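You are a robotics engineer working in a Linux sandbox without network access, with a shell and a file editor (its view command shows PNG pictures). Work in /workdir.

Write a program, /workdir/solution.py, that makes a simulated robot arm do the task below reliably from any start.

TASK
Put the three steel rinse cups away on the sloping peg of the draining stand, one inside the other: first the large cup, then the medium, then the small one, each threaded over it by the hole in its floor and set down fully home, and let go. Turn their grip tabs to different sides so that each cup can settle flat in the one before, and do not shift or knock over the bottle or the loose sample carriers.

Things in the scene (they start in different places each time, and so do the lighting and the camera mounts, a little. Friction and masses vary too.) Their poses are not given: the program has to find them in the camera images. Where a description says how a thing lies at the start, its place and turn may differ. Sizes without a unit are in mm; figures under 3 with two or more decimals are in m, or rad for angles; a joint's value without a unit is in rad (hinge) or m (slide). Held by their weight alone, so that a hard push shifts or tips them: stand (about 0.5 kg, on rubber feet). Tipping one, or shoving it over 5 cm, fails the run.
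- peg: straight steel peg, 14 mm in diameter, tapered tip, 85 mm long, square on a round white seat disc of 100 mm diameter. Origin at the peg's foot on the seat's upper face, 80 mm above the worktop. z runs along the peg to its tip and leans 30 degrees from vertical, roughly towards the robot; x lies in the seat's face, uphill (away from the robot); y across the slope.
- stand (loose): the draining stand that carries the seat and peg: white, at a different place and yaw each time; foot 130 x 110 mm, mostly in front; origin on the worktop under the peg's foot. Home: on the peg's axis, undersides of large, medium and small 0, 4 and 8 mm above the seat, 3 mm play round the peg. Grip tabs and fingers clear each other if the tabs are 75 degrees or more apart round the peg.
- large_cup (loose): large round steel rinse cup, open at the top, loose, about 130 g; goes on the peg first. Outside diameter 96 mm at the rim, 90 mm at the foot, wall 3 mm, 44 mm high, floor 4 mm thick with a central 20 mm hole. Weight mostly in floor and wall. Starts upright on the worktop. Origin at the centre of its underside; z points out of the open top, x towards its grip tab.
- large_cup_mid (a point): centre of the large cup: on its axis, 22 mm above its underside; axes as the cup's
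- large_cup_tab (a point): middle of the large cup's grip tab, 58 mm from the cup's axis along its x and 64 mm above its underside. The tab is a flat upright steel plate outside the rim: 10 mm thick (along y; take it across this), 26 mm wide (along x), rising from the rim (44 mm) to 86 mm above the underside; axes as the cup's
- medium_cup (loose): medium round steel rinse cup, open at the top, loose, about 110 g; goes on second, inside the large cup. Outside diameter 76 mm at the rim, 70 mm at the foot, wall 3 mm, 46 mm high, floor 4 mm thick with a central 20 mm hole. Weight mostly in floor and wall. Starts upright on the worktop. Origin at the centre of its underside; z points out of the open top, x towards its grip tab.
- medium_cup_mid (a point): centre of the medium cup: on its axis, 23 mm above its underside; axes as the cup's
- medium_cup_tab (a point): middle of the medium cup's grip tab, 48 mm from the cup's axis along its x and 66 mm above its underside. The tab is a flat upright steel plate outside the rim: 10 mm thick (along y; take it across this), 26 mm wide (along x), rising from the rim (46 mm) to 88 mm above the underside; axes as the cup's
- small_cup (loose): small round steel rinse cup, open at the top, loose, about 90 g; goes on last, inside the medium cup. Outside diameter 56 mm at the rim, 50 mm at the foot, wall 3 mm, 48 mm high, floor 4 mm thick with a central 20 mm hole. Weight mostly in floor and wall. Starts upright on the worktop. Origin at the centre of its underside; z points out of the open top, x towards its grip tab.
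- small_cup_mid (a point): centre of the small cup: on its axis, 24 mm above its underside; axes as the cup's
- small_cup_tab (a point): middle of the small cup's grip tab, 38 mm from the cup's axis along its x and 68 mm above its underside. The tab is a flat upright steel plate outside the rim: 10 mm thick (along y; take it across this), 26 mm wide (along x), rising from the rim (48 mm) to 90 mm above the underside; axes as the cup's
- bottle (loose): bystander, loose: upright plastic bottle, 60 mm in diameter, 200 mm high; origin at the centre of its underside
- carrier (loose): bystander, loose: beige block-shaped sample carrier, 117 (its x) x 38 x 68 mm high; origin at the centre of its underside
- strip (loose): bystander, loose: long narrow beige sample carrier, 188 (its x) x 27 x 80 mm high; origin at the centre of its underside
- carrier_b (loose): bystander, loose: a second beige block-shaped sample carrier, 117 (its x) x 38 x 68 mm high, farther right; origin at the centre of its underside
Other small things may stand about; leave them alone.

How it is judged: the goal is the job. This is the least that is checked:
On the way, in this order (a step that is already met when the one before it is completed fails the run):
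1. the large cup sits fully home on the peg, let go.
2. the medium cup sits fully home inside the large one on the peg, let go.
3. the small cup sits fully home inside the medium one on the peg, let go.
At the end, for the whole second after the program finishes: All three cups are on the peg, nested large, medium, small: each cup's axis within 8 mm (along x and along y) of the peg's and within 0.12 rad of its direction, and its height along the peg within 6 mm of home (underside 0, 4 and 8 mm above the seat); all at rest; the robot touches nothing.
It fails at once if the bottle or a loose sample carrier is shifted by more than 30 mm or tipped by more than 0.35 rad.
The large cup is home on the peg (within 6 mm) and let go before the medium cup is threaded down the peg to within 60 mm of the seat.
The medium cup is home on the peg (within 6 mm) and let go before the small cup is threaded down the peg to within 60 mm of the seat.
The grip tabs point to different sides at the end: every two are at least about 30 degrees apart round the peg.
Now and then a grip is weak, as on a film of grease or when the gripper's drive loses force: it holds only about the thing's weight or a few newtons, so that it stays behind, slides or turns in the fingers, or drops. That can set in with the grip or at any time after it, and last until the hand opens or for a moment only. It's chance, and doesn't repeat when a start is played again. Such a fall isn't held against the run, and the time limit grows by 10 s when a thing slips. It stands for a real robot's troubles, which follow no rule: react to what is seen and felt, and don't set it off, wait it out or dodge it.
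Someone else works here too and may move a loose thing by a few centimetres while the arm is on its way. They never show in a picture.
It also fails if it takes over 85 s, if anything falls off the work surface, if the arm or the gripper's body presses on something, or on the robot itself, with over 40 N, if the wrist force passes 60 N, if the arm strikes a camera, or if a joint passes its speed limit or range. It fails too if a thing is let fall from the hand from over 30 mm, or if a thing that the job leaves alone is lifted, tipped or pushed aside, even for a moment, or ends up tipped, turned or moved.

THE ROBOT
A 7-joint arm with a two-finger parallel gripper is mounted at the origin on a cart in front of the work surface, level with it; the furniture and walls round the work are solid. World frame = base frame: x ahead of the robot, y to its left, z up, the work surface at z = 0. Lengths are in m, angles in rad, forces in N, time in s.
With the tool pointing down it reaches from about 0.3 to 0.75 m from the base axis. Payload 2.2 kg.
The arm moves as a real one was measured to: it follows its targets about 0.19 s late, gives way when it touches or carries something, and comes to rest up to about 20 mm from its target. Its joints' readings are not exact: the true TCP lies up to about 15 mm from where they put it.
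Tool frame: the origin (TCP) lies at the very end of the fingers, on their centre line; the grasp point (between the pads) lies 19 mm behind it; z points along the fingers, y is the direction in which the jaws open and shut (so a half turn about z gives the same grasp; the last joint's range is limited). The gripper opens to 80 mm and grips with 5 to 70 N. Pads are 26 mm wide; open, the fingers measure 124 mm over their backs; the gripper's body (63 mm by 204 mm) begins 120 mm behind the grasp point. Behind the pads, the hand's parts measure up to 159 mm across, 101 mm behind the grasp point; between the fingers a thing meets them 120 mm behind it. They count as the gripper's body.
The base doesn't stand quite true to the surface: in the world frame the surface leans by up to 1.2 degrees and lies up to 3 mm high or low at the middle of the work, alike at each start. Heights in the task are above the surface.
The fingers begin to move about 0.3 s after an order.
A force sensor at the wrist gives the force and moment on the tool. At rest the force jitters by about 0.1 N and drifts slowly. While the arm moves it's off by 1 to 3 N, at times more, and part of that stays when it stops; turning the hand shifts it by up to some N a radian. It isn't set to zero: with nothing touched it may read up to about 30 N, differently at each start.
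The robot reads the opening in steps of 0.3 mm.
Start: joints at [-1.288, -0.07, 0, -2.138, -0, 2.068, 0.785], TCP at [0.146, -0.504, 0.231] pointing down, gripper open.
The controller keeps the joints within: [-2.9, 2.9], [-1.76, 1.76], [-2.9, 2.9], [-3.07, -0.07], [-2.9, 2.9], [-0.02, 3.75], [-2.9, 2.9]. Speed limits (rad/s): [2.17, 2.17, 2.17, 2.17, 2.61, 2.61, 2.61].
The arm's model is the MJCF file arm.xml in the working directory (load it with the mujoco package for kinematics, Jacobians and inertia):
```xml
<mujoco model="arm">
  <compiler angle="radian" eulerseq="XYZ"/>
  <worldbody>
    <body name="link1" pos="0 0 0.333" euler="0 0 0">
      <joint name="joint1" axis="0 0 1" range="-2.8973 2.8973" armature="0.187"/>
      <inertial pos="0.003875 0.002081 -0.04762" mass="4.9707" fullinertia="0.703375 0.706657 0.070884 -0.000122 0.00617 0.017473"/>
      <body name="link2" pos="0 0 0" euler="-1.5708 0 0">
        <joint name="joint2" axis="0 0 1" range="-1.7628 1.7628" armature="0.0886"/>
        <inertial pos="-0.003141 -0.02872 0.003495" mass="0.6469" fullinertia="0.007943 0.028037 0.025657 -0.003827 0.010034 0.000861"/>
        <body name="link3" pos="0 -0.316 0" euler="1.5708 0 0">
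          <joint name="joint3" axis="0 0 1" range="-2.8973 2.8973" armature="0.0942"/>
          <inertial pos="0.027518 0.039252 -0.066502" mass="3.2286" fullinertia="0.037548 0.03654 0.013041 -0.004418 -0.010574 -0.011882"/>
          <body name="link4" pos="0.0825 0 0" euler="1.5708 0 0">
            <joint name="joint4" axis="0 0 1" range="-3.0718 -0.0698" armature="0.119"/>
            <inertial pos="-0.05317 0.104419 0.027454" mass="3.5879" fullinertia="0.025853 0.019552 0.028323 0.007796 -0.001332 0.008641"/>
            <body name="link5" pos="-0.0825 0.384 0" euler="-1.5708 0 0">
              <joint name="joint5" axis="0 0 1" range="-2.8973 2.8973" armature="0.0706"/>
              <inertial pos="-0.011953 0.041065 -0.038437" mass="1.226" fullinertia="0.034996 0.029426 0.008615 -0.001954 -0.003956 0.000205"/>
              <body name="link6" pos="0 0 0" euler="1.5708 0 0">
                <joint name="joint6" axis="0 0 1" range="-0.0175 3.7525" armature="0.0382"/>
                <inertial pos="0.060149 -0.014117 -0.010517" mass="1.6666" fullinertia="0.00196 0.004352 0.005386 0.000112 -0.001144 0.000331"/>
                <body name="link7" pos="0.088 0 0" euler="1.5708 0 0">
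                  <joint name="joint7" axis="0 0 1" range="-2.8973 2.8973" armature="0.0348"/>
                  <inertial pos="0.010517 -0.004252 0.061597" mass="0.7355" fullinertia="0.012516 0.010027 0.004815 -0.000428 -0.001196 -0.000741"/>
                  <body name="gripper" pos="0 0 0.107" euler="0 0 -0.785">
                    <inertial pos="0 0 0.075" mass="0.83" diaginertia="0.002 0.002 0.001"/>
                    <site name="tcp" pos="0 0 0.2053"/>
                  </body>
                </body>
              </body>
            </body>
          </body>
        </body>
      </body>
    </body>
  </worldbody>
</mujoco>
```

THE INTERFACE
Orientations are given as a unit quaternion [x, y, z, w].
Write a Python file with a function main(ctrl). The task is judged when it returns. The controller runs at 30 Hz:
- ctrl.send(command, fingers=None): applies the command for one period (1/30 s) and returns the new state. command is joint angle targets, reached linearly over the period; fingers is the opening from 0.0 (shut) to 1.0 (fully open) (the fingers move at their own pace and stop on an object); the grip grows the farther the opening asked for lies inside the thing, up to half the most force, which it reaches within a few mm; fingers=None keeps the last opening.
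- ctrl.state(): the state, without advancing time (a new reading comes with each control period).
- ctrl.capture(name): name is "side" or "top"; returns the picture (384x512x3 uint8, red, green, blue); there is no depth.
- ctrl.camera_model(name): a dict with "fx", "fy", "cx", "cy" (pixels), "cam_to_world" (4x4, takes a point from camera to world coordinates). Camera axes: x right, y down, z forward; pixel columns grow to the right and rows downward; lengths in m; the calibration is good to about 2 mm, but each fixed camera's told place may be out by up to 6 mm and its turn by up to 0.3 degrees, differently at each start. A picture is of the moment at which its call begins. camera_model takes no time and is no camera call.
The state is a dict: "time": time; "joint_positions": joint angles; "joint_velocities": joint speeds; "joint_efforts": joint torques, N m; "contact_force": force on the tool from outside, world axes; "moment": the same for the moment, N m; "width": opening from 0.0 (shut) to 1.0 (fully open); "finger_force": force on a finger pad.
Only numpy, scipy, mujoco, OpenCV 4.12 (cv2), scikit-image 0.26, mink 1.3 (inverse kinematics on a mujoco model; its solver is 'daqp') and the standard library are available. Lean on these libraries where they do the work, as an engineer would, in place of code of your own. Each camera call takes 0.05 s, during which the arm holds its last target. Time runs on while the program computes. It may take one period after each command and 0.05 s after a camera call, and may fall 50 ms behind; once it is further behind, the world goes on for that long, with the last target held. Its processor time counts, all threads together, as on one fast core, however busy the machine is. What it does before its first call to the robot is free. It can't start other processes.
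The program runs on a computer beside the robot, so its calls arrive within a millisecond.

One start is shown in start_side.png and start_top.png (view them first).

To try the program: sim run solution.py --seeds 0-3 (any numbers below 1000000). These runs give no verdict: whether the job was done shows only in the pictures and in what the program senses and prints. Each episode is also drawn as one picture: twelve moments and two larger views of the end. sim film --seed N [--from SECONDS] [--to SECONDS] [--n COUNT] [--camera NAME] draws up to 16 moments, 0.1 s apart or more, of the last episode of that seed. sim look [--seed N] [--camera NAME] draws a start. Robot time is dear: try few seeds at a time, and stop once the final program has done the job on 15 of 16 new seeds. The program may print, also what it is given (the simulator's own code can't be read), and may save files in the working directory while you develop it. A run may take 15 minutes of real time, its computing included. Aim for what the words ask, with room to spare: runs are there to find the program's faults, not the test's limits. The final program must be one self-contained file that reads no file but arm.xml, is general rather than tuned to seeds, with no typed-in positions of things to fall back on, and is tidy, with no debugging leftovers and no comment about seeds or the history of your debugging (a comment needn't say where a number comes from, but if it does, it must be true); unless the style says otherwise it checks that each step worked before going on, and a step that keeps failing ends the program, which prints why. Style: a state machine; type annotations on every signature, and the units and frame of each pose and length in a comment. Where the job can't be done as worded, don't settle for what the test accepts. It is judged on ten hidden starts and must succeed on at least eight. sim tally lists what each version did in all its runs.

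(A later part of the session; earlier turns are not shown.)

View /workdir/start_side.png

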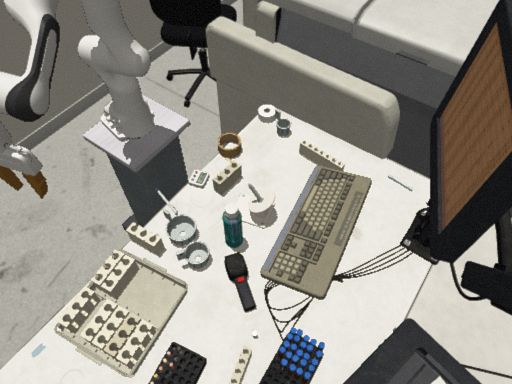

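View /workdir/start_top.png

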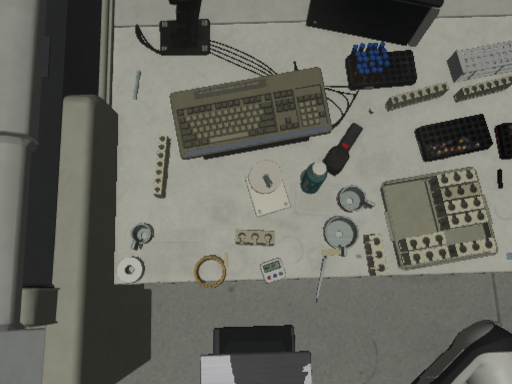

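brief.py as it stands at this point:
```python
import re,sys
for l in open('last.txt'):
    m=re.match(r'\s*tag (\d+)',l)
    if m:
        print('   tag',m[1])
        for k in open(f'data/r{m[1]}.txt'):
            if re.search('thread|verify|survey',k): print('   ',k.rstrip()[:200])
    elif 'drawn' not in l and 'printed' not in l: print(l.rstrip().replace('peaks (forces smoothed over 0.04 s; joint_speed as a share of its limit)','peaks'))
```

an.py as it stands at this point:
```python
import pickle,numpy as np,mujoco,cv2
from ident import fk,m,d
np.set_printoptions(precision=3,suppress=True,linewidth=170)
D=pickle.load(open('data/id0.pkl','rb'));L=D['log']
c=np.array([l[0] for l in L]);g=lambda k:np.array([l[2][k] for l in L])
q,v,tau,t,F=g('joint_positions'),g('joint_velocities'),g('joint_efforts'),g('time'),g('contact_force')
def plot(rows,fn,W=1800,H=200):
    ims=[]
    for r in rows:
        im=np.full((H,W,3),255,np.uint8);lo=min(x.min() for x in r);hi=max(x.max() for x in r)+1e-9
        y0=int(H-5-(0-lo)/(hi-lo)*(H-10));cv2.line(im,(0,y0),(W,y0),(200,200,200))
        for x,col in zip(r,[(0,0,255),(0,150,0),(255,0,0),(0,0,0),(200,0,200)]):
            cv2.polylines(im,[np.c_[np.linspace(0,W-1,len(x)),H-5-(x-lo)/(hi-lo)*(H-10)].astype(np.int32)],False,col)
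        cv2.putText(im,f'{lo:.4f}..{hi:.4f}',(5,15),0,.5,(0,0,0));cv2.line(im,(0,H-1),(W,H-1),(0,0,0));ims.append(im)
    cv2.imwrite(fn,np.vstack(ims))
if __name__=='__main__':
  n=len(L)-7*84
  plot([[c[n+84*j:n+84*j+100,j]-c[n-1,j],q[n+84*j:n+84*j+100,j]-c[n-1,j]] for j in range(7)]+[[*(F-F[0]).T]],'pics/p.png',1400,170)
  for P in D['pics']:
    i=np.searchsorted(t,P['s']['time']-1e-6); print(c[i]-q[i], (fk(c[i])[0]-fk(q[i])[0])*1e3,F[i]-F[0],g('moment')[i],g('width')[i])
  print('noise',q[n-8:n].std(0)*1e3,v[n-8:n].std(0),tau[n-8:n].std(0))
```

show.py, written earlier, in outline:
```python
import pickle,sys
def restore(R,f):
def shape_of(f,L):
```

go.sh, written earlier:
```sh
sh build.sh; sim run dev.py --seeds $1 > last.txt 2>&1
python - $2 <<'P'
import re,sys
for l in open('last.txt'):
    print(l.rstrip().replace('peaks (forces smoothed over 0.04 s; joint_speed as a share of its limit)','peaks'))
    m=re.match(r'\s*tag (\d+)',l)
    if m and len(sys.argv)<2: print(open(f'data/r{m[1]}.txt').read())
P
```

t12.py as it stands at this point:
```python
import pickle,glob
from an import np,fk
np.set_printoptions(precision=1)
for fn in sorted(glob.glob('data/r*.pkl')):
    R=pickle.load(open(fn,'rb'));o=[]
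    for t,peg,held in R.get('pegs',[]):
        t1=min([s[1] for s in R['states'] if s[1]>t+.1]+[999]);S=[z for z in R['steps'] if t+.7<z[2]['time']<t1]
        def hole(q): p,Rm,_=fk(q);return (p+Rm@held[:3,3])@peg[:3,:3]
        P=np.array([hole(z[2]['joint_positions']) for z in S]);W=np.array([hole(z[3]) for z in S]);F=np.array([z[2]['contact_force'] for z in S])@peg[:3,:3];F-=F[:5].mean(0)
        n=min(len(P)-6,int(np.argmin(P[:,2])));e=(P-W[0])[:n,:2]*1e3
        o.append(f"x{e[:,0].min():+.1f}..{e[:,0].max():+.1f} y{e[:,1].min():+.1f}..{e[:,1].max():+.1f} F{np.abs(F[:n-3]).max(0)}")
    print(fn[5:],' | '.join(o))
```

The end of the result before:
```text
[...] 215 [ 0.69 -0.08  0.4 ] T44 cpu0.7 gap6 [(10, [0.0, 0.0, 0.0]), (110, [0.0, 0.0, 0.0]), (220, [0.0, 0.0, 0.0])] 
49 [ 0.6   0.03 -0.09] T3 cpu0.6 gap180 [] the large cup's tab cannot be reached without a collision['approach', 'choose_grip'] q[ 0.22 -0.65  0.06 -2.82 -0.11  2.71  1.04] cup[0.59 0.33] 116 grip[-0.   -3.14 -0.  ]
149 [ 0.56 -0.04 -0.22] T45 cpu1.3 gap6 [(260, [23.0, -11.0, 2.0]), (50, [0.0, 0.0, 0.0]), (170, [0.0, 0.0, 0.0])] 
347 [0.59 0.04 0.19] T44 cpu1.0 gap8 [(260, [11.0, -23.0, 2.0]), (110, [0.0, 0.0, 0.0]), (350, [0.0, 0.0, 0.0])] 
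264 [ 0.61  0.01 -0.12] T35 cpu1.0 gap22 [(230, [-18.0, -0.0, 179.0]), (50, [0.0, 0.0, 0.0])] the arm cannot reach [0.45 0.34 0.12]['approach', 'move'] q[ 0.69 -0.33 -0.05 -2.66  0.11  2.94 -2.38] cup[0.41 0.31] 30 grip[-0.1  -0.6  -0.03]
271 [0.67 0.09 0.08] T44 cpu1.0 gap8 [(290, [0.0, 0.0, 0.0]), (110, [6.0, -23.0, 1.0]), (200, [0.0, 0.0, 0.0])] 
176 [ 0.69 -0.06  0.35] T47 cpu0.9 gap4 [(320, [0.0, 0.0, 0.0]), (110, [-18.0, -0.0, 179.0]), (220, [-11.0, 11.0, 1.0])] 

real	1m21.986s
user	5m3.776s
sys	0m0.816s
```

```bash
cd /workdir; sed -i "s/x = f\"at{d(s.observer.peg/x = f\"b{np.degrees(s.bearing):.0f} at{d(s.observer.peg/" src/z_dev.py; sh go.sh 6,9-15 q >/dev/null; python brief.py
```

```text
seed 6: ran (88.08 s, 3.82 s of it while the program computed)
  peaks: {'wrist_N': 13.69, 'joint_speed': 0.66}
    medium cup: it stopped 39 mm above the seat; next: inspect
    small cup: it has slipped in the fingers; next: put_down
    small cup: it is not where it was; next: find
    small cup: the grip faltered; next: inspect
   tag 319987
      0.0 survey   {'bottle': ([0.666, -0.18], 0), 'stand': ([0.574, 0.091], -4), 'large': ([0.599, -0.3], 148), 'medium': ([0.524, -0.192], -120), 'small': ([0.598, 0.239], -170)}
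     14.9 thread   b290 at[ 0.8 -0.2 -3.6] Fmax[0.8 1.  4.7] Fend[-0.7 -0.8  4.4]
     20.4 verify   pos[-3.8 -0.5  0.8] tilt0.6 b-62 larg:t0.67/s0.62
     32.0 thread   b60 at[ 11.8   8.6 151.5] Fmax[2.1 2.6 4.4] Fend[ 0.1 -0.7 -0. ]
     42.3 thread   b60 at[0.2 0.6 3.5] Fmax[1.  0.7 3.7] Fend[-1.   0.6  3.7]
     47.5 verify   pos[-3.   0.   4.5] tilt1.3 b47 medi:t0.63/s0.53
     78.4 thread   b190 at[-3.4 -1.1  6.2] Fmax[1.8 4.2 8.8] Fend[-1.4 -0.7  6.6]
     86.5 verify   pos[-3.1 -1.4  7.6] tilt1.7 b-172 smal:t0.53/s0.46
seed 9: ran (58.36 s, 2.92 s of it while the program computed)
  peaks: {'wrist_N': 4.44, 'joint_speed': 0.66}; upsets: ['large_cup was moved 22 mm at 6.3 s']
    large cup: it is not where it was; next: find
   tag 309878
      0.0 survey   {'bottle': ([0.63, -0.16], 0), 'stand': ([0.677, -0.003], 11), 'large': ([0.587, 0.175], -140), 'medium': ([0.466, -0.128], 150), 'small': ([0.563, -0.237], -139)}
     19.9 thread   b290 at[ 0.5 -0.5 -0.4] Fmax[1.  0.7 3.4] Fend[-0.5 -0.1  3.3]
     25.2 verify   pos[-3.3  0.4  2.3] tilt0.3 b-65 larg:t0.56/s0.60
     35.7 thread   b110 at[0.7 0.1 4.5] Fmax[0.9 0.7 4.6] Fend[-0.8  0.4  4.5]
     40.9 verify   pos[-2.5 -0.5  3.6] tilt0.6 b109 medi:t0.60/s0.48
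     51.5 thread   b200 at[ 0.3 -0.4  7.7] Fmax[1.4 0.9 5.6] Fend[-1.3  0.1  5.6]
     56.7 verify   pos[-3.1  0.6  8.5] tilt1.1 b-162 smal:t0.51/s0.34
seed 10: ran (79.94 s, 3.74 s of it while the program computed)
  peaks: {'wrist_N': 9.45, 'joint_speed': 0.66}
    large cup: the grip has gone weak; next: put_down
    large cup: it has been moved; next: approach
    large cup: the fingers met something on the way down; next: find
    medium cup: the grip has gone weak; next: put_down
   tag 324764
      0.0 survey   {'bottle': ([0.63, -0.18], 0), 'stand': ([0.584, -0.075], -14), 'large': ([0.516, -0.232], -162), 'medium': ([0.612, -0.31], 175), 'small': ([0.562, 0.349], -118)}
     29.3 thread   b290 at[ 1.2 -0.   0.4] Fmax[0.7 0.7 3.5] Fend[-0.6 -0.1  3.4]
     34.6 verify   pos[-4.3  1.6  3.2] tilt0.7 b-64 larg:t0.67/s0.52
     51.7 thread   b40 at[0.7 0.9 4. ] Fmax[1.  1.  4.2] Fend[-0.6  0.1  4.1]
     56.9 verify   pos[-4.4 -0.2  6.4] tilt1.0 b38 medi:s0.33 stan:t0.52/s0.40 stan:t0.52/s0.40 medi:t0.49/s0.32
     70.4 thread   b200 at[-2.9 -1.3  7.3] Fmax[3.5 2.5 8.9] Fend[-1.7 -0.   8.3]
     78.0 verify   pos[-2.8 -1.9  7.8] tilt1.7 b-161 smal:t0.46/s0.30
seed 11: ran (54.3 s, 2.57 s of it while the program computed)
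  peaks: {'wrist_N': 7.5, 'joint_speed': 0.66}
   tag 313679
      0.0 survey   {'bottle': ([0.63, -0.156], 0), 'stand': ([0.604, -0.047], -19), 'large': ([0.553, -0.22], 148), 'medium': ([0.528, 0.274], -170), 'small': ([0.415, -0.283], -175)}
     14.1 thread   b290 at[ 2.6 -0.1  1.5] Fmax[2.6 0.9 5.2] Fend[ 1.4 -0.3  4.5]
     19.3 verify   pos[1.5 2.3 1.2] tilt0.3 b-70 larg:t0.70/s0.43
     31.1 thread   b70 at[1.3 3.1 7.3] Fmax[1.4 2.8 5.6] Fend[-0.6  2.7  5.2]
     36.2 verify   pos[0.7 2.4 7. ] tilt0.4 b65 medi:t0.49/s0.38
     46.8 thread   b200 at[0.7 0.1 8.1] Fmax[1.6 1.2 9.4] Fend[-1.6 -1.1  9.3]
     52.5 verify   pos[ 1.5  2.2 10. ] tilt0.9 b-163 smal:t0.49/s0.23
seed 12: ran (63.94 s, 2.88 s of it while the program computed)
  peaks: {'wrist_N': 4.28, 'joint_speed': 0.71}
    medium cup: it stopped 40 mm above the seat; next: inspect
   tag 316759
      0.0 survey   {'bottle': ([0.702, -0.16], 0), 'stand': ([0.666, 0.033], -13), 'large': ([0.532, 0.231], 148), 'medium': ([0.601, -0.3], -178), 'small': ([0.589, -0.2], 163)}
     14.2 thread   b290 at[ 1.1 -0.1  0.1] Fmax[1.  1.  3.2] Fend[-0.7 -0.4  3.2]
     19.4 verify   pos[-2.8  1.1  1.6] tilt1.0 b-64 larg:s0.62
     30.9 thread   b70 at[ 14.2   6.8 158.5] Fmax[1.6 1.2 5.5] Fend[ 0.1  0.5 -0.3]
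     41.2 thread   b70 at[0.8 0.7 5. ] Fmax[0.8 0.8 4.2] Fend[-0.6  0.5  4.1]
     46.3 verify   pos[-3.  -0.4  4.7] tilt1.2 b61 medi:t0.53/s0.32
     56.9 thread   b200 at[0.6 0.7 8.3] Fmax[1.1 0.8 6.3] Fend[-0.9 -0.3  5.2]
     62.2 verify   pos[-0.7  1.   9.1] tilt0.5 b-153 smal:t0.56/s0.40
seed 13: ran (67.59 s, 3.19 s of it while the program computed)
  peaks: {'wrist_N': 6.36, 'joint_speed': 0.68}; upsets: ['large_cup was moved 32 mm at 5.2 s']
    large cup: it has been moved; next: approach
    large cup: the grip has gone weak; next: put_down
    medium cup: the grip has gone weak; next: put_down
   tag 336355
      0.0 survey   {'bottle': ([0.69, -0.176], 0), 'stand': ([0.584, 0.105], -9), 'large': ([0.55, 0.262], 122), 'medium': ([0.489, -0.228], -147), 'small': ([0.575, -0.335], 169)}
     21.0 thread   b290 at[ 1.4  0.3 -0.1] Fmax[0.8 0.7 3.5] Fend[-0.6 -0.5  3.4]
     26.3 verify   pos[-0.9 -1.3  1.3] tilt0.5 b-64 larg:s0.57
     44.0 thread   b80 at[0.4 0.8 4.2] Fmax[0.7 1.1 4.4] Fend[-0.5  0.1  4.1]
     49.3 verify   pos[-2.8  0.3  4.4] tilt1.2 b72 medi:t0.58/s0.42
     60.4 thread   b170 at[-0.1 -0.   6.7] Fmax[2.1 0.7 8.4] Fend[-1.9 -0.3  7.1]
     65.8 verify   pos[-1.9 -1.   7. ] tilt0.9 b167 smal:t0.47/s0.30
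seed 14: ran (56.53 s, 2.96 s of it while the program computed)
  peaks: {'wrist_N': 4.46, 'joint_speed': 0.66}
   tag 312507
      0.0 survey   {'bottle': ([0.63, -0.212], 0), 'stand': ([0.668, 0.057], 14), 'large': ([0.527, -0.216], -156), 'medium': ([0.595, -0.324], 136), 'small': ([0.625, 0.346], 171)}
     15.2 thread   b290 at[ 0.5 -0.4  0.2] Fmax[0.6 0.8 3.4] Fend[-0.5 -0.2  3.4]
     20.4 verify   pos[-2.6  0.2  0.8] tilt0.5 b-66 larg:t0.64/s0.50
     31.0 thread   b110 at[0.9 0.1 2.8] Fmax[0.9 1.  5.8] Fend[-0.7  0.3  5.2]
     36.5 verify   pos[-2.4 -0.4  1.5] tilt0.8 b109 medi:t0.68/s0.39
     47.7 thread   b200 at[-0.2 -0.5 10. ] Fmax[1.3 0.7 5.6] Fend[-1.1  0.3  5.6]
     52.9 verify   pos[-2.9  0.2  5.7] tilt0.3 b-161 smal:s0.28 stan:t0.54/s0.43 stan:t0.54/s0.43 smal:t0.53/s0.43
seed 15: ran (54.02 s, 2.45 s of it while the program computed)
  peaks: {'wrist_N': 4.01, 'joint_speed': 0.66}
   tag 316284
      0.0 survey   {'bottle': ([0.67, -0.156], 0), 'stand': ([0.623, 0.18], -18), 'large': ([0.582, -0.237], 162), 'medium': ([0.584, 0.327], -151), 'small': ([0.621, -0.335], -141)}
     14.3 thread   b290 at[0.5 0.2 0.1] Fmax[0.7 1.2 4.3] Fend[-0.3 -0.9  3.9]
     19.6 verify   pos[-1.7  0.1  1.5] tilt1.0 b-67 larg:t0.53/s0.47
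     30.7 thread   b110 at[0.6 0.4 3.5] Fmax[0.9 0.9 4. ] Fend[-0.7  0.1  4. ]
     36.0 verify   pos[-0.6 -0.1  4.5] tilt0.7 b110 medi:t0.51/s0.27
     47.2 thread   b200 at[0.2 0.5 7. ] Fmax[1.  1.1 4.3] Fend[-0.6 -0.9  4.2]
     52.4 verify   pos[-2.4 -0.   7.3] tilt0.2 b-158 smal:t0.47/s0.16
8 run
```

```bash
cd /workdir; cat > t15.py <<'E'
import pickle,sys
from an import np,fk
np.set_printoptions(precision=1,suppress=True,linewidth=200,sign=' ')
def go(tag,k,lo=0,hi=60):
    R=pickle.load(open(f'data/r{tag}.pkl','rb'));t,peg,held=R['pegs'][k];cal=[f for f in R['fits'] if R['looks'][f['look']]['s']['time']<t][-1]['cal'][15:]
    t1=min([s[1] for s in R['states'] if s[1]>t+.1]+[999]);S=[z for z in R['steps'] if t+.7<z[2]['time']<t1]
    F0=np.mean([z[2]['contact_force'] for z in S[:4]],0);M0=np.mean([z[2]['moment'] for z in S[:4]],0);print(tag,k)
    for z in S[::2]:
        p,Rm,_=fk(z[2]['joint_positions']+cal);h=(p+Rm@held[:3,3]-peg[:3,3])@peg[:3,:3]*1e3
        if lo<h[2]<hi: print(f"{z[2]['time']:.2f}",h,(z[2]['contact_force']-F0)@peg[:3,:3],(z[2]['moment']-M0)@peg[:3,:3]*100)
go('316759',1,0,52);go('324764',2,0,60)
E
python t15.py; sim film --seed 12 --from 32.5 --to 36 --n 4 --camera top
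```

```text
316759 1
33.28 [ 0.2 -0.3 47.9] [ 0.2  0.3  0.5] [-0.   0.2  0.5]
33.35 [ 0.1 -0.1 43.3] [-0.2  0.4  0. ] [ 0.3  1.3  0.2]
33.42 [  0.9   0.7  39.6] [-0.5  0.1  5. ] [-37.3   9.6  -1.7]
33.48 [  1.5   0.6  36.4] [-0.8  0.7  0.9] [ 6.  22.3 -4. ]
33.55 [-0.9  0.1 33. ] [-1.  -0.4 -2.5] [-6.8 21.3 -1.3]
33.62 [-2.7  0.5 33.6] [-1.   0.  -2.3] [ 1.  10.8 -0.5]
33.68 [-1.5  1.3 38.7] [-0.2  0.9 -1.2] [ 2.7  6.4 -0.5]
33.75 [  1.    1.8  47.4] [ 1.1  0.3 -0.7] [ 3.4  1.   0.8]
324764 2
72.74 [  0.1   0.1  57.3] [-0.2  0.   0.3] [-0.8 -0.6 -0.4]
72.81 [  0.1   0.2  52.8] [-0.1 -0.3  0.7] [-0.2  0.4 -0.2]
72.88 [  0.1   0.3  48.3] [-1.3 -0.2  2.3] [-5.4 13.4 -1.1]
72.94 [  1.9   0.2  44.8] [-1.  -0.8  6.2] [-12.7 -33.6  -3.9]
73.01 [  5.9   0.1  42.8] [ 0.2 -0.5  6.5] [  6.4 -52.   -2.4]
73.08 [ 4.4 -2.6 39.6] [ 0.6  0.7 -0.8] [23.1 -6.7  7.6]
73.14 [-2.6 -6.8 37.1] [-1.4 -0.2 -1. ] [ 24.3  33.4   2.3]
73.21 [-3.9 -5.  38.9] [-0.4 -0.4 -0.7] [-11.1   7.9  -2. ]
73.28 [-2.3 -0.9 42.9] [-1.  -0.3  0.2] [ 0.1  0.6 -0.3]
73.34 [-0.3  2.8 47.2] [-0.4 -0.6  0.1] [-39.2   0.2  -4.4]
73.41 [-0.3  2.6 49.8] [-1.  -0.8  0.4] [-19.3  15.8  -3. ]
73.47 [-0.6  1.  50.9] [-0.2  0.3  0.4] [ 2.  -1.6  0.1]
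73.54 [-1.4 -0.8 50.5] [ 0.1 -0.8  0.3] [-1.4 -0.1 -0.9]
73.61 [-2.2 -2.  49.8] [-0.1 -0.3  0.2] [-3.7  0.8 -0.8]
73.67 [-2.7 -2.1 49.1] [-0.1 -0.1 -0.1] [ 0.4  0.9 -0.3]
73.74 [-3.  -2.  48.7] [-0.2  0.2 -0.7] [ 1.5  4.2 -1.6]
73.81 [-2.9 -2.  48.9] [-0.1 -0.1 -0.1] [-0.5 -0.  -1.3]
73.88 [-2.7 -1.8 49.4] [ 0.2 -0.1 -0.3] [ 1.1 -1.7 -0.7]
73.94 [-2.6 -1.7 50.4] [ 0.2  0.   0. ] [ 1.2 -1.  -1.5]
74.01 [-2.6 -1.6 51.5] [-0.2  0.4  0.2] [ 0.5 -2.2 -0.3]
74.08 [-2.9 -1.6 52.4] [-0.1 -0.   0.2] [ 0.7 -1.4 -0.9]
74.14 [-3.1 -1.5 52.8] [ 0.1 -0.   0.1] [-0.4 -0.4 -0. ]
74.21 [-3.4 -1.5 52.9] [ 0.1  0.1 -0.1] [ 0.  -0.8 -0.3]
74.28 [-3.6 -1.3 53. ] [-0.2  0.  -0.2] [ 0.5 -0.6 -0.3]
74.34 [-3.7 -1.2 53.1] [-0.3  0.2 -0.2] [ 3.9 -0.6 -0.1]
74.41 [-4.  -1.2 52.9] [ 0.1 -0.1  0. ] [ 2.4 -6.9 -0.5]
74.47 [-4.7 -1.4 51.8] [-0.4 -0.2  0.2] [ 1.2  0.1 -0.7]
74.54 [-5.  -1.7 49.2] [-0.1 -0.3 -0. ] [ 0.2  0.6  0.2]
74.61 [-4.6 -2.  45.5] [ 0.4 -0.1 -0.3] [ 0.4 -0.7 -0.4]
74.67 [-4.  -2.1 41.1] [-0.2 -0.4  0.1] [-0.8 -2.1 -0.1]
74.74 [-3.6 -2.  36.6] [-0.3 -0.5  0.2] [ 0.6 -2.9 -0.6]
74.81 [-3.6 -1.6 32. ] [ 0.   0.1  0.3] [ 0.4 -2.1 -0.5]
74.88 [-4.  -1.2 27.4] [ 0.   0.3 -0.3] [ 1.3 -0.7  0.1]
74.94 [-4.5 -0.7 23.4] [ 0.2 -0.2 -0.3] [ 1.5  0.4 -0. ]
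75.01 [-4.7 -0.5 20.2] [ 0.2  0.1 -0.5] [ 0.5  0.8 -0.6]
75.08 [-4.6 -0.5 17.9] [-0.   0.2 -0.2] [-0.2  1.1 -0. ]
75.14 [-4.3 -0.9 16.6] [ 0.  -0.2 -0.1] [-0.2 -0.1 -0.1]
75.21 [-4.  -1.5 16.3] [-0.   0.2 -0.1] [-1.1 -0.2 -0.4]
75.28 [-3.7 -1.8 16.1] [ 0.  -0.   0.1] [-1.  -1.8 -1.2]
75.34 [-3.6 -2.1 16.1] [-0.2 -0.  -0.1] [-1.2  1.  -1.3]
75.41 [-3.7 -2.2 16. ] [-0.3 -0.1  0.1] [-2.5  1.8 -1.2]
75.47 [-3.7 -2.2 16. ] [-0.3 -0.   0.1] [-1.7  1.4 -0.4]
75.54 [-3.7 -2.1 16. ] [-0.4 -0.1  0.6] [-0.3 -0.7 -0.7]
75.61 [-3.8 -1.9 15.5] [-0.3 -0.3  0.1] [-0.5 -0.4 -0.7]
75.67 [-3.9 -1.6 14.4] [-0.1  0.2  0.2] [-0.1 -1.1 -1.3]
75.74 [-4.  -1.4 13.1] [ 0.1 -0.1 -0.2] [ 1.7 -1.  -1.2]
75.81 [-4.  -1.1 11.9] [-0.   0.1 -0.1] [ 0.9 -0.7 -0.7]
75.88 [-3.9 -1.  10.7] [-0.1  0.1  0.2] [ 1.2 -1.3  0.5]
75.94 [-3.9 -1.   9.5] [-0.2 -0.2 -0.2] [ 0.4 -1.2 -0.5]
76.01 [-3.8 -1.1  8.3] [-0.2 -0.   0.2] [-0.6 -1.   0. ]
76.08 [-3.6 -1.2  7.4] [-1.8 -0.   7.6] [  0.4  37.    0.7]
picture: /workdir/pics/part_0_12.png
```

```bash
cd /workdir; head -18 data/r324764.txt | cut -c1-200;  tail -14 data/r319987.txt | cut -c1-200; head -9 data/r313679.txt | cut -c1-220; cat > t16.py <<'E'
from show import *
R=pickle.load(open('data/r313679.pkl','rb'))
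T=[tile(R,[f for f in R['fits'] if f['body']=='stand' and R['looks'][f['look']]['state'][0]==s][k],64,7) for s,k in(('survey',-1),('inspect',0),('align',0))]+[tile(R,[f for f in R['fits'] if f['body']=='large' and R['looks'][f['look']]['state'][0]=='inspect'][0],64,7)]
cv2.imwrite('pics/p2.png',np.vstack([np.hstack(T[:2]),np.hstack(T[2:])])[...,::-1])
E
python t16.py; python show.py 324764 7 24
```

View /workdir/pics/p2.png

View /workdir/pics/p.png

```text
  0.0 survey   {'bottle': ([0.63, -0.18], 0), 'stand': ([0.584, -0.075], -14), 'large': ([0.516, -0.232], -162), 'medium': ([0.612, -0.31], 175), 'small': ([0.562, 0.349], -118)} 
  1.3 calibrate  fing:t0.93/s0.93 fing:t0.92/s0.91
  4.5 approach d[ 0.9  4.6 -2.6  0.1 -0.2 -2. ] grip[0. 0. 0.] fing:s0.85 larg:t0.67/s0.61 larg:t0.65/s0.60 larg:t0.65/s0.58
  7.2 grasp     
  8.9 lift     q[-0.5  0.2  0.  -2.3  0.   2.5 -0. ] held[0. 0. 0. 0. 0. 0.] larg:t0.67/s0.58 larg:t0.66/s0.58
  9.8 put_down  larg:t0.67/s0.58 larg:t0.66/s0.59
 11.3 approach d[ -0.4   0.8  -0.3  -0.   -0.  -23.7] grip[0. 0. 0.] fing:s0.88 larg:t0.69/s0.56 larg:t0.69/s0.56 larg:t0.68/s0.53
 12.9 approach d[ 0.7 -0.5 -0.1 -0.  -0.   0.1] grip[0. 0. 0.] fing:s0.87 larg:t0.86/s0.53 larg:t0.87/s0.53 larg:s0.46
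 16.1 grasp     
 16.7 find     {'medium': ([0.612, -0.31], 175), 'small': ([0.562, 0.349], -118), 'bottle': ([0.646, -0.192], 0), 'stand': ([0.586, -0.078], -13), 'large': ([0.523, -0.237], -154)} 
 19.6 approach d[ 1.3  1.6 -0.1 -0.   0.  -1.3] grip[0. 0. 0.] fing:s0.83 larg:t0.70/s0.58 larg:t0.70/s0.58 larg:t0.71/s0.56
 22.0 grasp     
 23.7 lift     q[-0.5 -0.1  0.  -2.   0.   1.9 -0.2] held[-1.2 -0.8  1.  -0.3  0.8 -0. ] larg:t0.67/s0.60 larg:t0.67/s0.60
 25.9 inspect  q[-0.2 -0.8 -0.  -2.7  0.1  2.3  0.5] held[-1.7 -1.1  2.  -0.3 -0.7  0. ] stand[ 1.2 -0.1  0.9 -0.2] fing:t0.92/s0.79 larg:t0.69/s0.55 larg:t0.69/s0.55 stan:t0.51/s0.42 stan:t0.51/s0.41
 27.6 align    q[-0.2 -0.4 -0.  -2.7  0.   2.9 -1.1] held[-2.5 -1.5  3.  -0.4 -0.3  0. ] b290 stand[-0.6 -0.4 -0.4  0.6] larg:t0.68/s0.45 larg:t0.69/s0.47 stan:t0.30/s0.51 stan:t0.29/s0.51
 29.3 thread   b290 at[ 1.2 -0.   0.4] Fmax[0.7 0.7 3.5] Fend[-0.6 -0.1  3.4] 
 33.1 release   
 34.6 verify   pos[-4.3  1.6  3.2] tilt0.7 b-64 larg:t0.67/s0.52
 53.5 lift     q[ 0.4  0.3  0.  -1.4  0.   1.5  1. ] held[ 1.5  0.5 -1.3 -0.1  0.1  0. ] smal:s0.71 smal:s0.72
 55.7 inspect  q[ 0.2 -0.8  0.  -2.7 -0.1  2.3  1.1] held[ 17.2   0.3  -7.1  -0.6 -14.   -0.1] stand[ 0. -0.  0. -0.] fing:t0.92/s0.77 smal:t0.32/s0.19 smal:t0.65/s0.35
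 57.7 put_down  smal:s0.67 smal:s0.68
 62.6 approach  fing:s0.91 smal:s0.71 smal:s0.72 smal:s0.63
 64.3 find     {'large': ([0.569, 0.089], -70), 'medium': ([0.567, 0.09], 47), 'bottle': ([0.658, -0.172], 0), 'stand': ([0.572, 0.089], -4), 'small': ([0.591, 0.237], -169)} 
 67.5 approach d[-0.9 -0.3 -1.1  0.  -0.1  0.5] grip[-5.7  0.   0. ] fing:s0.75 smal:s0.69 smal:s0.69 smal:s0.63
 70.0 grasp     
 71.7 lift     q[ 0.4  0.1 -0.  -1.7 -0.1  1.8  1. ] held[-0.2 -0.  -0.3 -0.2  0.4 -0. ] smal:s0.63 smal:s0.62
 73.9 inspect  q[ 0.2 -0.8  0.  -2.7 -0.1  2.3  1.1] held[ 4.2  0.2 -2.3 -0.3 -4.   0. ] stand[-0. -0.  0. -0.] smal:t0.61/s0.31 smal:t0.63/s0.32
 75.9 inspect  q[ 0.2 -0.8  0.  -2.7 -0.1  2.3  1.1] held[ 6.   0.5 -2.7 -0.4 -5.   0. ] stand[ 0.3  0.6 -0.9 -0. ] fing:t0.91/s0.78 smal:t0.60/s0.32 smal:t0.60/s0.32 stan:t0.46/s0.52 stan:t0.46/s0.52
 76.9 align    q[ 0.  -0.6  0.2 -2.9 -0.3  3.   1.2] held[ 6.5  0.8 -3.  -0.5 -5.7  0. ] b190 stand[-0.6  0.2  0.  -0.4] smal:t0.55/s0.57 smal:t0.57/s0.57 stan:t0.43/s0.51 stan:t0.43/s0.51
 78.4 thread   b190 at[-3.4 -1.1  6.2] Fmax[1.8 4.2 8.8] Fend[-1.4 -0.7  6.6] 
 84.5 release   
 86.5 verify   pos[-3.1 -1.4  7.6] tilt1.7 b-172 smal:t0.53/s0.46
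  0.0 survey   {'bottle': ([0.63, -0.156], 0), 'stand': ([0.604, -0.047], -19), 'large': ([0.553, -0.22], 148), 'medium': ([0.528, 0.274], -170), 'small': ([0.415, -0.283], -175)} 
  1.2 calibrate  fing:t0.94/s0.92 fing:t0.91/s0.91
  4.4 approach d[-4.1 -2.8 -2.5 -0.4  0.2 -0.2] grip[0. 0. 0.] fing:s0.87 larg:s0.58 larg:s0.58 larg:s0.56
  7.0 grasp     
  8.7 lift     q[-0.4 -0.1  0.  -2.   0.   1.9  1. ] held[ 0.1 -0.4  0.6  0.1 -0.8  0. ] larg:s0.63 larg:s0.62
 10.9 inspect  q[-0.1 -0.7 -0.  -2.7  0.1  2.3  0.6] held[-0.4 -0.4  3.5  0.1 -1.2 -0. ] stand[ 3.  -0.  -1.1  0.4] fing:t0.93/s0.82 larg:t0.57/s0.25 larg:t0.57/s0.25 stan:t0.58/s0.54 stan:t0.63/s0.57
 12.5 align    q[-0.2 -0.3  0.1 -2.7 -0.2  2.8 -0.8] held[-1.4 -0.9  4.4 -0.   0.1 -0. ] b290 stand[1.6 4.5 0.6 1.5] larg:t0.68/s0.46 larg:t0.68/s0.45 stan:t0.58/s0.59 stan:t0.58/s0.47
 14.1 thread   b290 at[ 2.6 -0.1  1.5] Fmax[2.6 0.9 5.2] Fend[ 1.4 -0.3  4.5] 
 17.8 release
```

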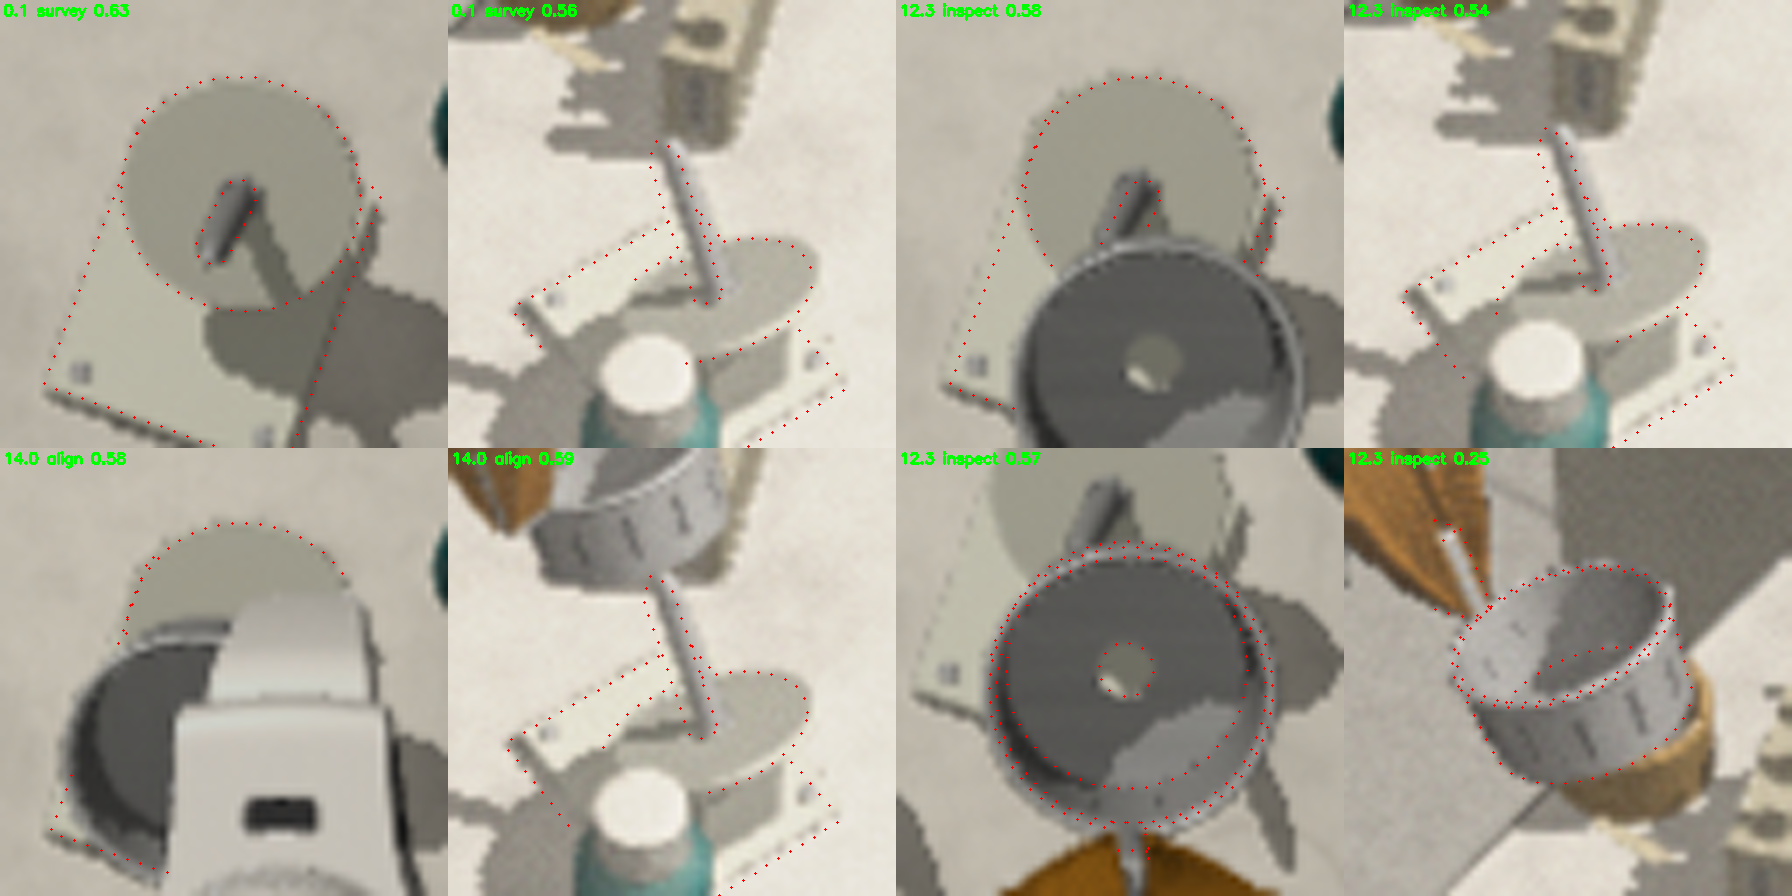

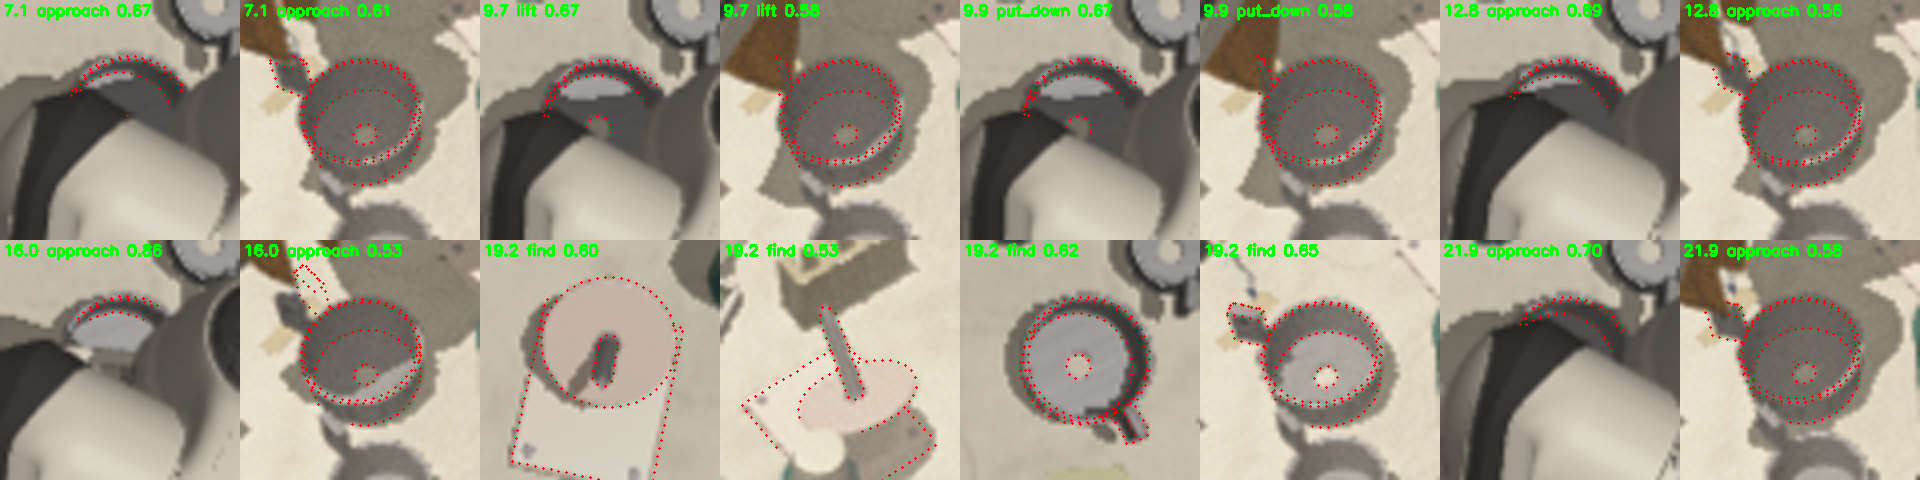

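```bash
cd /workdir; cat > t17.py <<'E'
from show import *
import glob
np.set_printoptions(precision=1,suppress=True,linewidth=220)
D=[]
for fn in sorted(glob.glob('data/r*.pkl')):
    R=pickle.load(open(fn,'rb'));st=lambda f:R['looks'][f['look']]['state']
    try:
        fs=[f for f in R['fits'] if f['body']=='stand' and st(f)[0]=='survey'][-1];fi=[f for f in R['fits'] if f['body']=='stand' and st(f)[0]=='inspect'][0]
        fm=[f for f in R['fits'] if f['body']=='stand' and st(f)[0]=='inspect' and st(f)[2]=='medium'][0]
    except IndexError: continue
    def mk(f):
        F=restore(R,f);F.calibration.errors=fi['cal'].copy();F.pictures={n:Picture(R['looks'][f['look']][n]) for n in CAMERAS};return F
    F=mk(fm);F.scene.place('stand',fi['pose']);F.scene.on_stand={};sh=CUPS[0].shape(tab=False);p=fi['pose']@fm['on']['large']
    for _ in range(2): g=F.refine(sh,p,(.01,.01,.01,.003,.003,0));p=g.pose
    if len(g.pixels)<2: continue
    D.append((fn[6:12],mk(fs),mk(fi),fi['pose'],F.calibration.triangulated(g.pose,sh.anchor,g.pixels,np.eye(3))))
def screws(x0,x1,y,r,z,w): return tuple(Part(ring(r,z,8)+(x,s*y,0),1,w) for x in(x0,x1) for s in(-1,1))
def ev(name,parts,which=(1,2),v=False):
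    sh=replace(STAND,parts=parts)
    for k in which:
        E=[];sc=[]
        for d in D:
            F=d[k];g=F.refine(sh,d[3],(.003,.003,.002,0,0,.03));g=F.refine(sh,g.pose,(.003,.003,.002,0,0,.03));P=F.calibration.triangulated(g.pose,sh.anchor,g.pixels,np.eye(3)) if len(g.pixels)==2 else g.pose
            E.append((np.linalg.inv(P@PEG_IN_STAND)@d[4])[:3,3]*1e3);sc.append(g.score)
        E=np.array(E);print(name,['','survey','inspect'][k],E.mean(0),E.std(0),'score %.3f'%np.mean(sc))
        if v: print(E.T)
if __name__=='__main__':
    print([d[0] for d in D]);peg,seat,foot=STAND.parts
    ev('base',STAND.parts,v=True)
    ev('peg1',(replace(peg,weight=1),seat,foot));ev('nopeg',(seat,foot));ev('nofoot',(replace(peg,weight=1.5),seat))
    b=(replace(peg,weight=1.5),seat,foot);p=[-.078,.028,.043,.004,.007]
    for i in range(5):
        o=[]
        for dv in np.array([-.002,-.001,0,.001,.002]):
            q=list(p);q[i]+=dv;sh=replace(STAND,parts=b+screws(*q,1.5));o.append(np.mean([d[1].refine(sh,d[3],(.003,.003,.002,0,0,.03)).score for d in D]))
        p[i]+=.001*(np.argmax(o)-2);print(np.array(o)*100,p)
    ev('screws',b+screws(*p,1.5),v=True);ev('screws peg1',(replace(peg,weight=1),seat,foot)+screws(*p,2))
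E
OMP_NUM_THREADS=1 python t17.py; cat > knock.py <<'E'
import re,pickle,cv2,numpy as np,sys
T=[]
for seed,tag in re.findall(r'seed (\d+): ran.*?tag (\d+)',open('last.txt').read(),re.S):
    R=pickle.load(open(f'data/r{tag}.pkl','rb'));a=R['looks'][0]['top'];o=[]
    ims=np.array([L['top'] for L in R['looks'][-6:]]).astype(int);d=np.abs(ims-a).max(3).min(0)
    b=R['looks'][-1]['top'].copy();b[d>25]=(255,0,255);im=cv2.resize(b[120:310,105:415],None,fx=1.55,fy=1.55);cv2.putText(im,seed,(5,20),0,.7,(255,0,0),2);T.append(im)
T+=[T[0]*0]*(-len(T)%4);cv2.imwrite('pics/p.png',np.vstack([np.hstack(T[i:i+4]) for i in range(0,len(T),4)])[...,::-1])
E
python knock.py
```

View /workdir/pics/p.png

```text
['309878', '311249', '312225', '312507', '313679', '316284', '316759', '319987', '321843', '324764', '336109', '336249', '336355', '337186', '337490', '338363']
base survey [-2.9  0.2  0.7] [1.7 1.1 1. ] score 0.614
[[-3.5 -3.9  1.1 -2.6 -1.5 -2.9 -4.6 -4.9 -2.3 -4.5 -2.9 -4.3 -1.3 -4.4  0.  -3.4]
 [ 0.5  1.1 -1.6  0.5 -2.1  1.3  2.1  0.4  0.3  1.8 -0.4  0.5 -1.   0.8  0.1 -0.9]
 [ 1.7 -0.7  2.4  0.2  0.   0.3  0.4 -1.5  1.9  0.8  1.6  0.1  0.7  0.2  2.   0.4]]
base inspect [-3.4  0.5  0.3] [1.5 1.  1. ] score 0.591
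[[-4.1 -3.9 -1.4 -3.2 -1.7 -2.2 -5.  -5.8 -1.9 -5.8 -2.9 -5.1 -3.3 -4.5 -0.6 -3.4]
 [ 1.4  1.   0.7  1.2 -2.3  0.4  2.   0.7  0.2  1.7 -0.4  0.6 -0.1  0.9  0.4 -1. ]
 [ 0.8 -1.1  0.9 -1.6  0.6  0.6  0.3 -1.7  2.   0.9  1.7 -0.3  0.2  0.2  1.1  0.3]]
peg1 survey [-3.1  0.3  0.1] [1.8 1.3 1. ] score 0.510
peg1 inspect [-3.3  0.2  0.1] [1.8 1.2 1.1] score 0.485
nopeg survey [-3.2 -0.  -0. ] [2.  1.3 1.1] score 0.413
nopeg inspect [-3.3 -0.1  0. ] [2.  1.4 1.2] score 0.382
nofoot survey [-3.2  0.2  0.5] [1.9 1.4 1. ] score 0.602
nofoot inspect [-3.3  0.3  0.5] [1.7 1.2 1.3] score 0.577
[51.8 51.8 51.5 51.  50.4] [np.float64(-0.08), 0.028, 0.043, 0.004, 0.007]
[52.8 52.3 51.8 51.1 50.6] [np.float64(-0.08), np.float64(0.026000000000000002), 0.043, 0.004, 0.007]
[53.4 53.3 52.8 51.7 50.2] [np.float64(-0.08), np.float64(0.026000000000000002), np.float64(0.040999999999999995), 0.004, 0.007]
[52.8 53.1 53.4 53.5 53. ] [np.float64(-0.08), np.float64(0.026000000000000002), np.float64(0.040999999999999995), np.float64(0.005), 0.007]
[52.7 53.2 53.5 53.9 54.2] [np.float64(-0.08), np.float64(0.026000000000000002), np.float64(0.040999999999999995), np.float64(0.005), np.float64(0.009000000000000001)]
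screws survey [-3.   0.3 -0. ] [1.6 1.2 0.8] score 0.541
[[-3.7 -4.2  0.9 -2.5 -1.6 -2.9 -4.9 -4.4 -2.5 -4.2 -3.1 -4.5 -1.7 -4.3 -0.5 -3.2]
 [ 0.5  1.7 -1.3  0.4 -2.1  1.5  2.2  0.5  0.6  1.8 -0.4  0.7 -0.6  0.7  0.4 -1.3]
 [ 0.6 -1.1  1.7  0.2 -0.6  0.4 -0.4 -1.1 -0.3  0.3  1.  -1.3 -0.1 -0.2  0.9 -0.4]]
screws inspect [-3.4  0.5 -0.4] [1.6 1.1 0.9] score 0.515
[[-4.  -4.3 -1.3 -2.9 -1.7 -1.8 -5.4 -5.2 -2.5 -5.2 -3.2 -5.6 -2.4 -5.  -0.6 -3.4]
 [ 1.3  1.7  1.   0.9 -2.3  0.   2.2  0.6  0.5  1.8 -0.3  0.7 -0.4  1.   0.5 -1.2]
 [-0.3 -1.3  0.4 -0.9 -0.2  0.9 -0.9 -1.3 -0.   0.5  1.1 -2.2 -0.3 -1.2  0.3 -0.5]]
screws peg1 survey [-3.   0.4 -0.2] [1.5 1.2 0.8] score 0.514
screws peg1 inspect [-3.4  0.5 -0.5] [1.5 1.1 0.9] score 0.486
```

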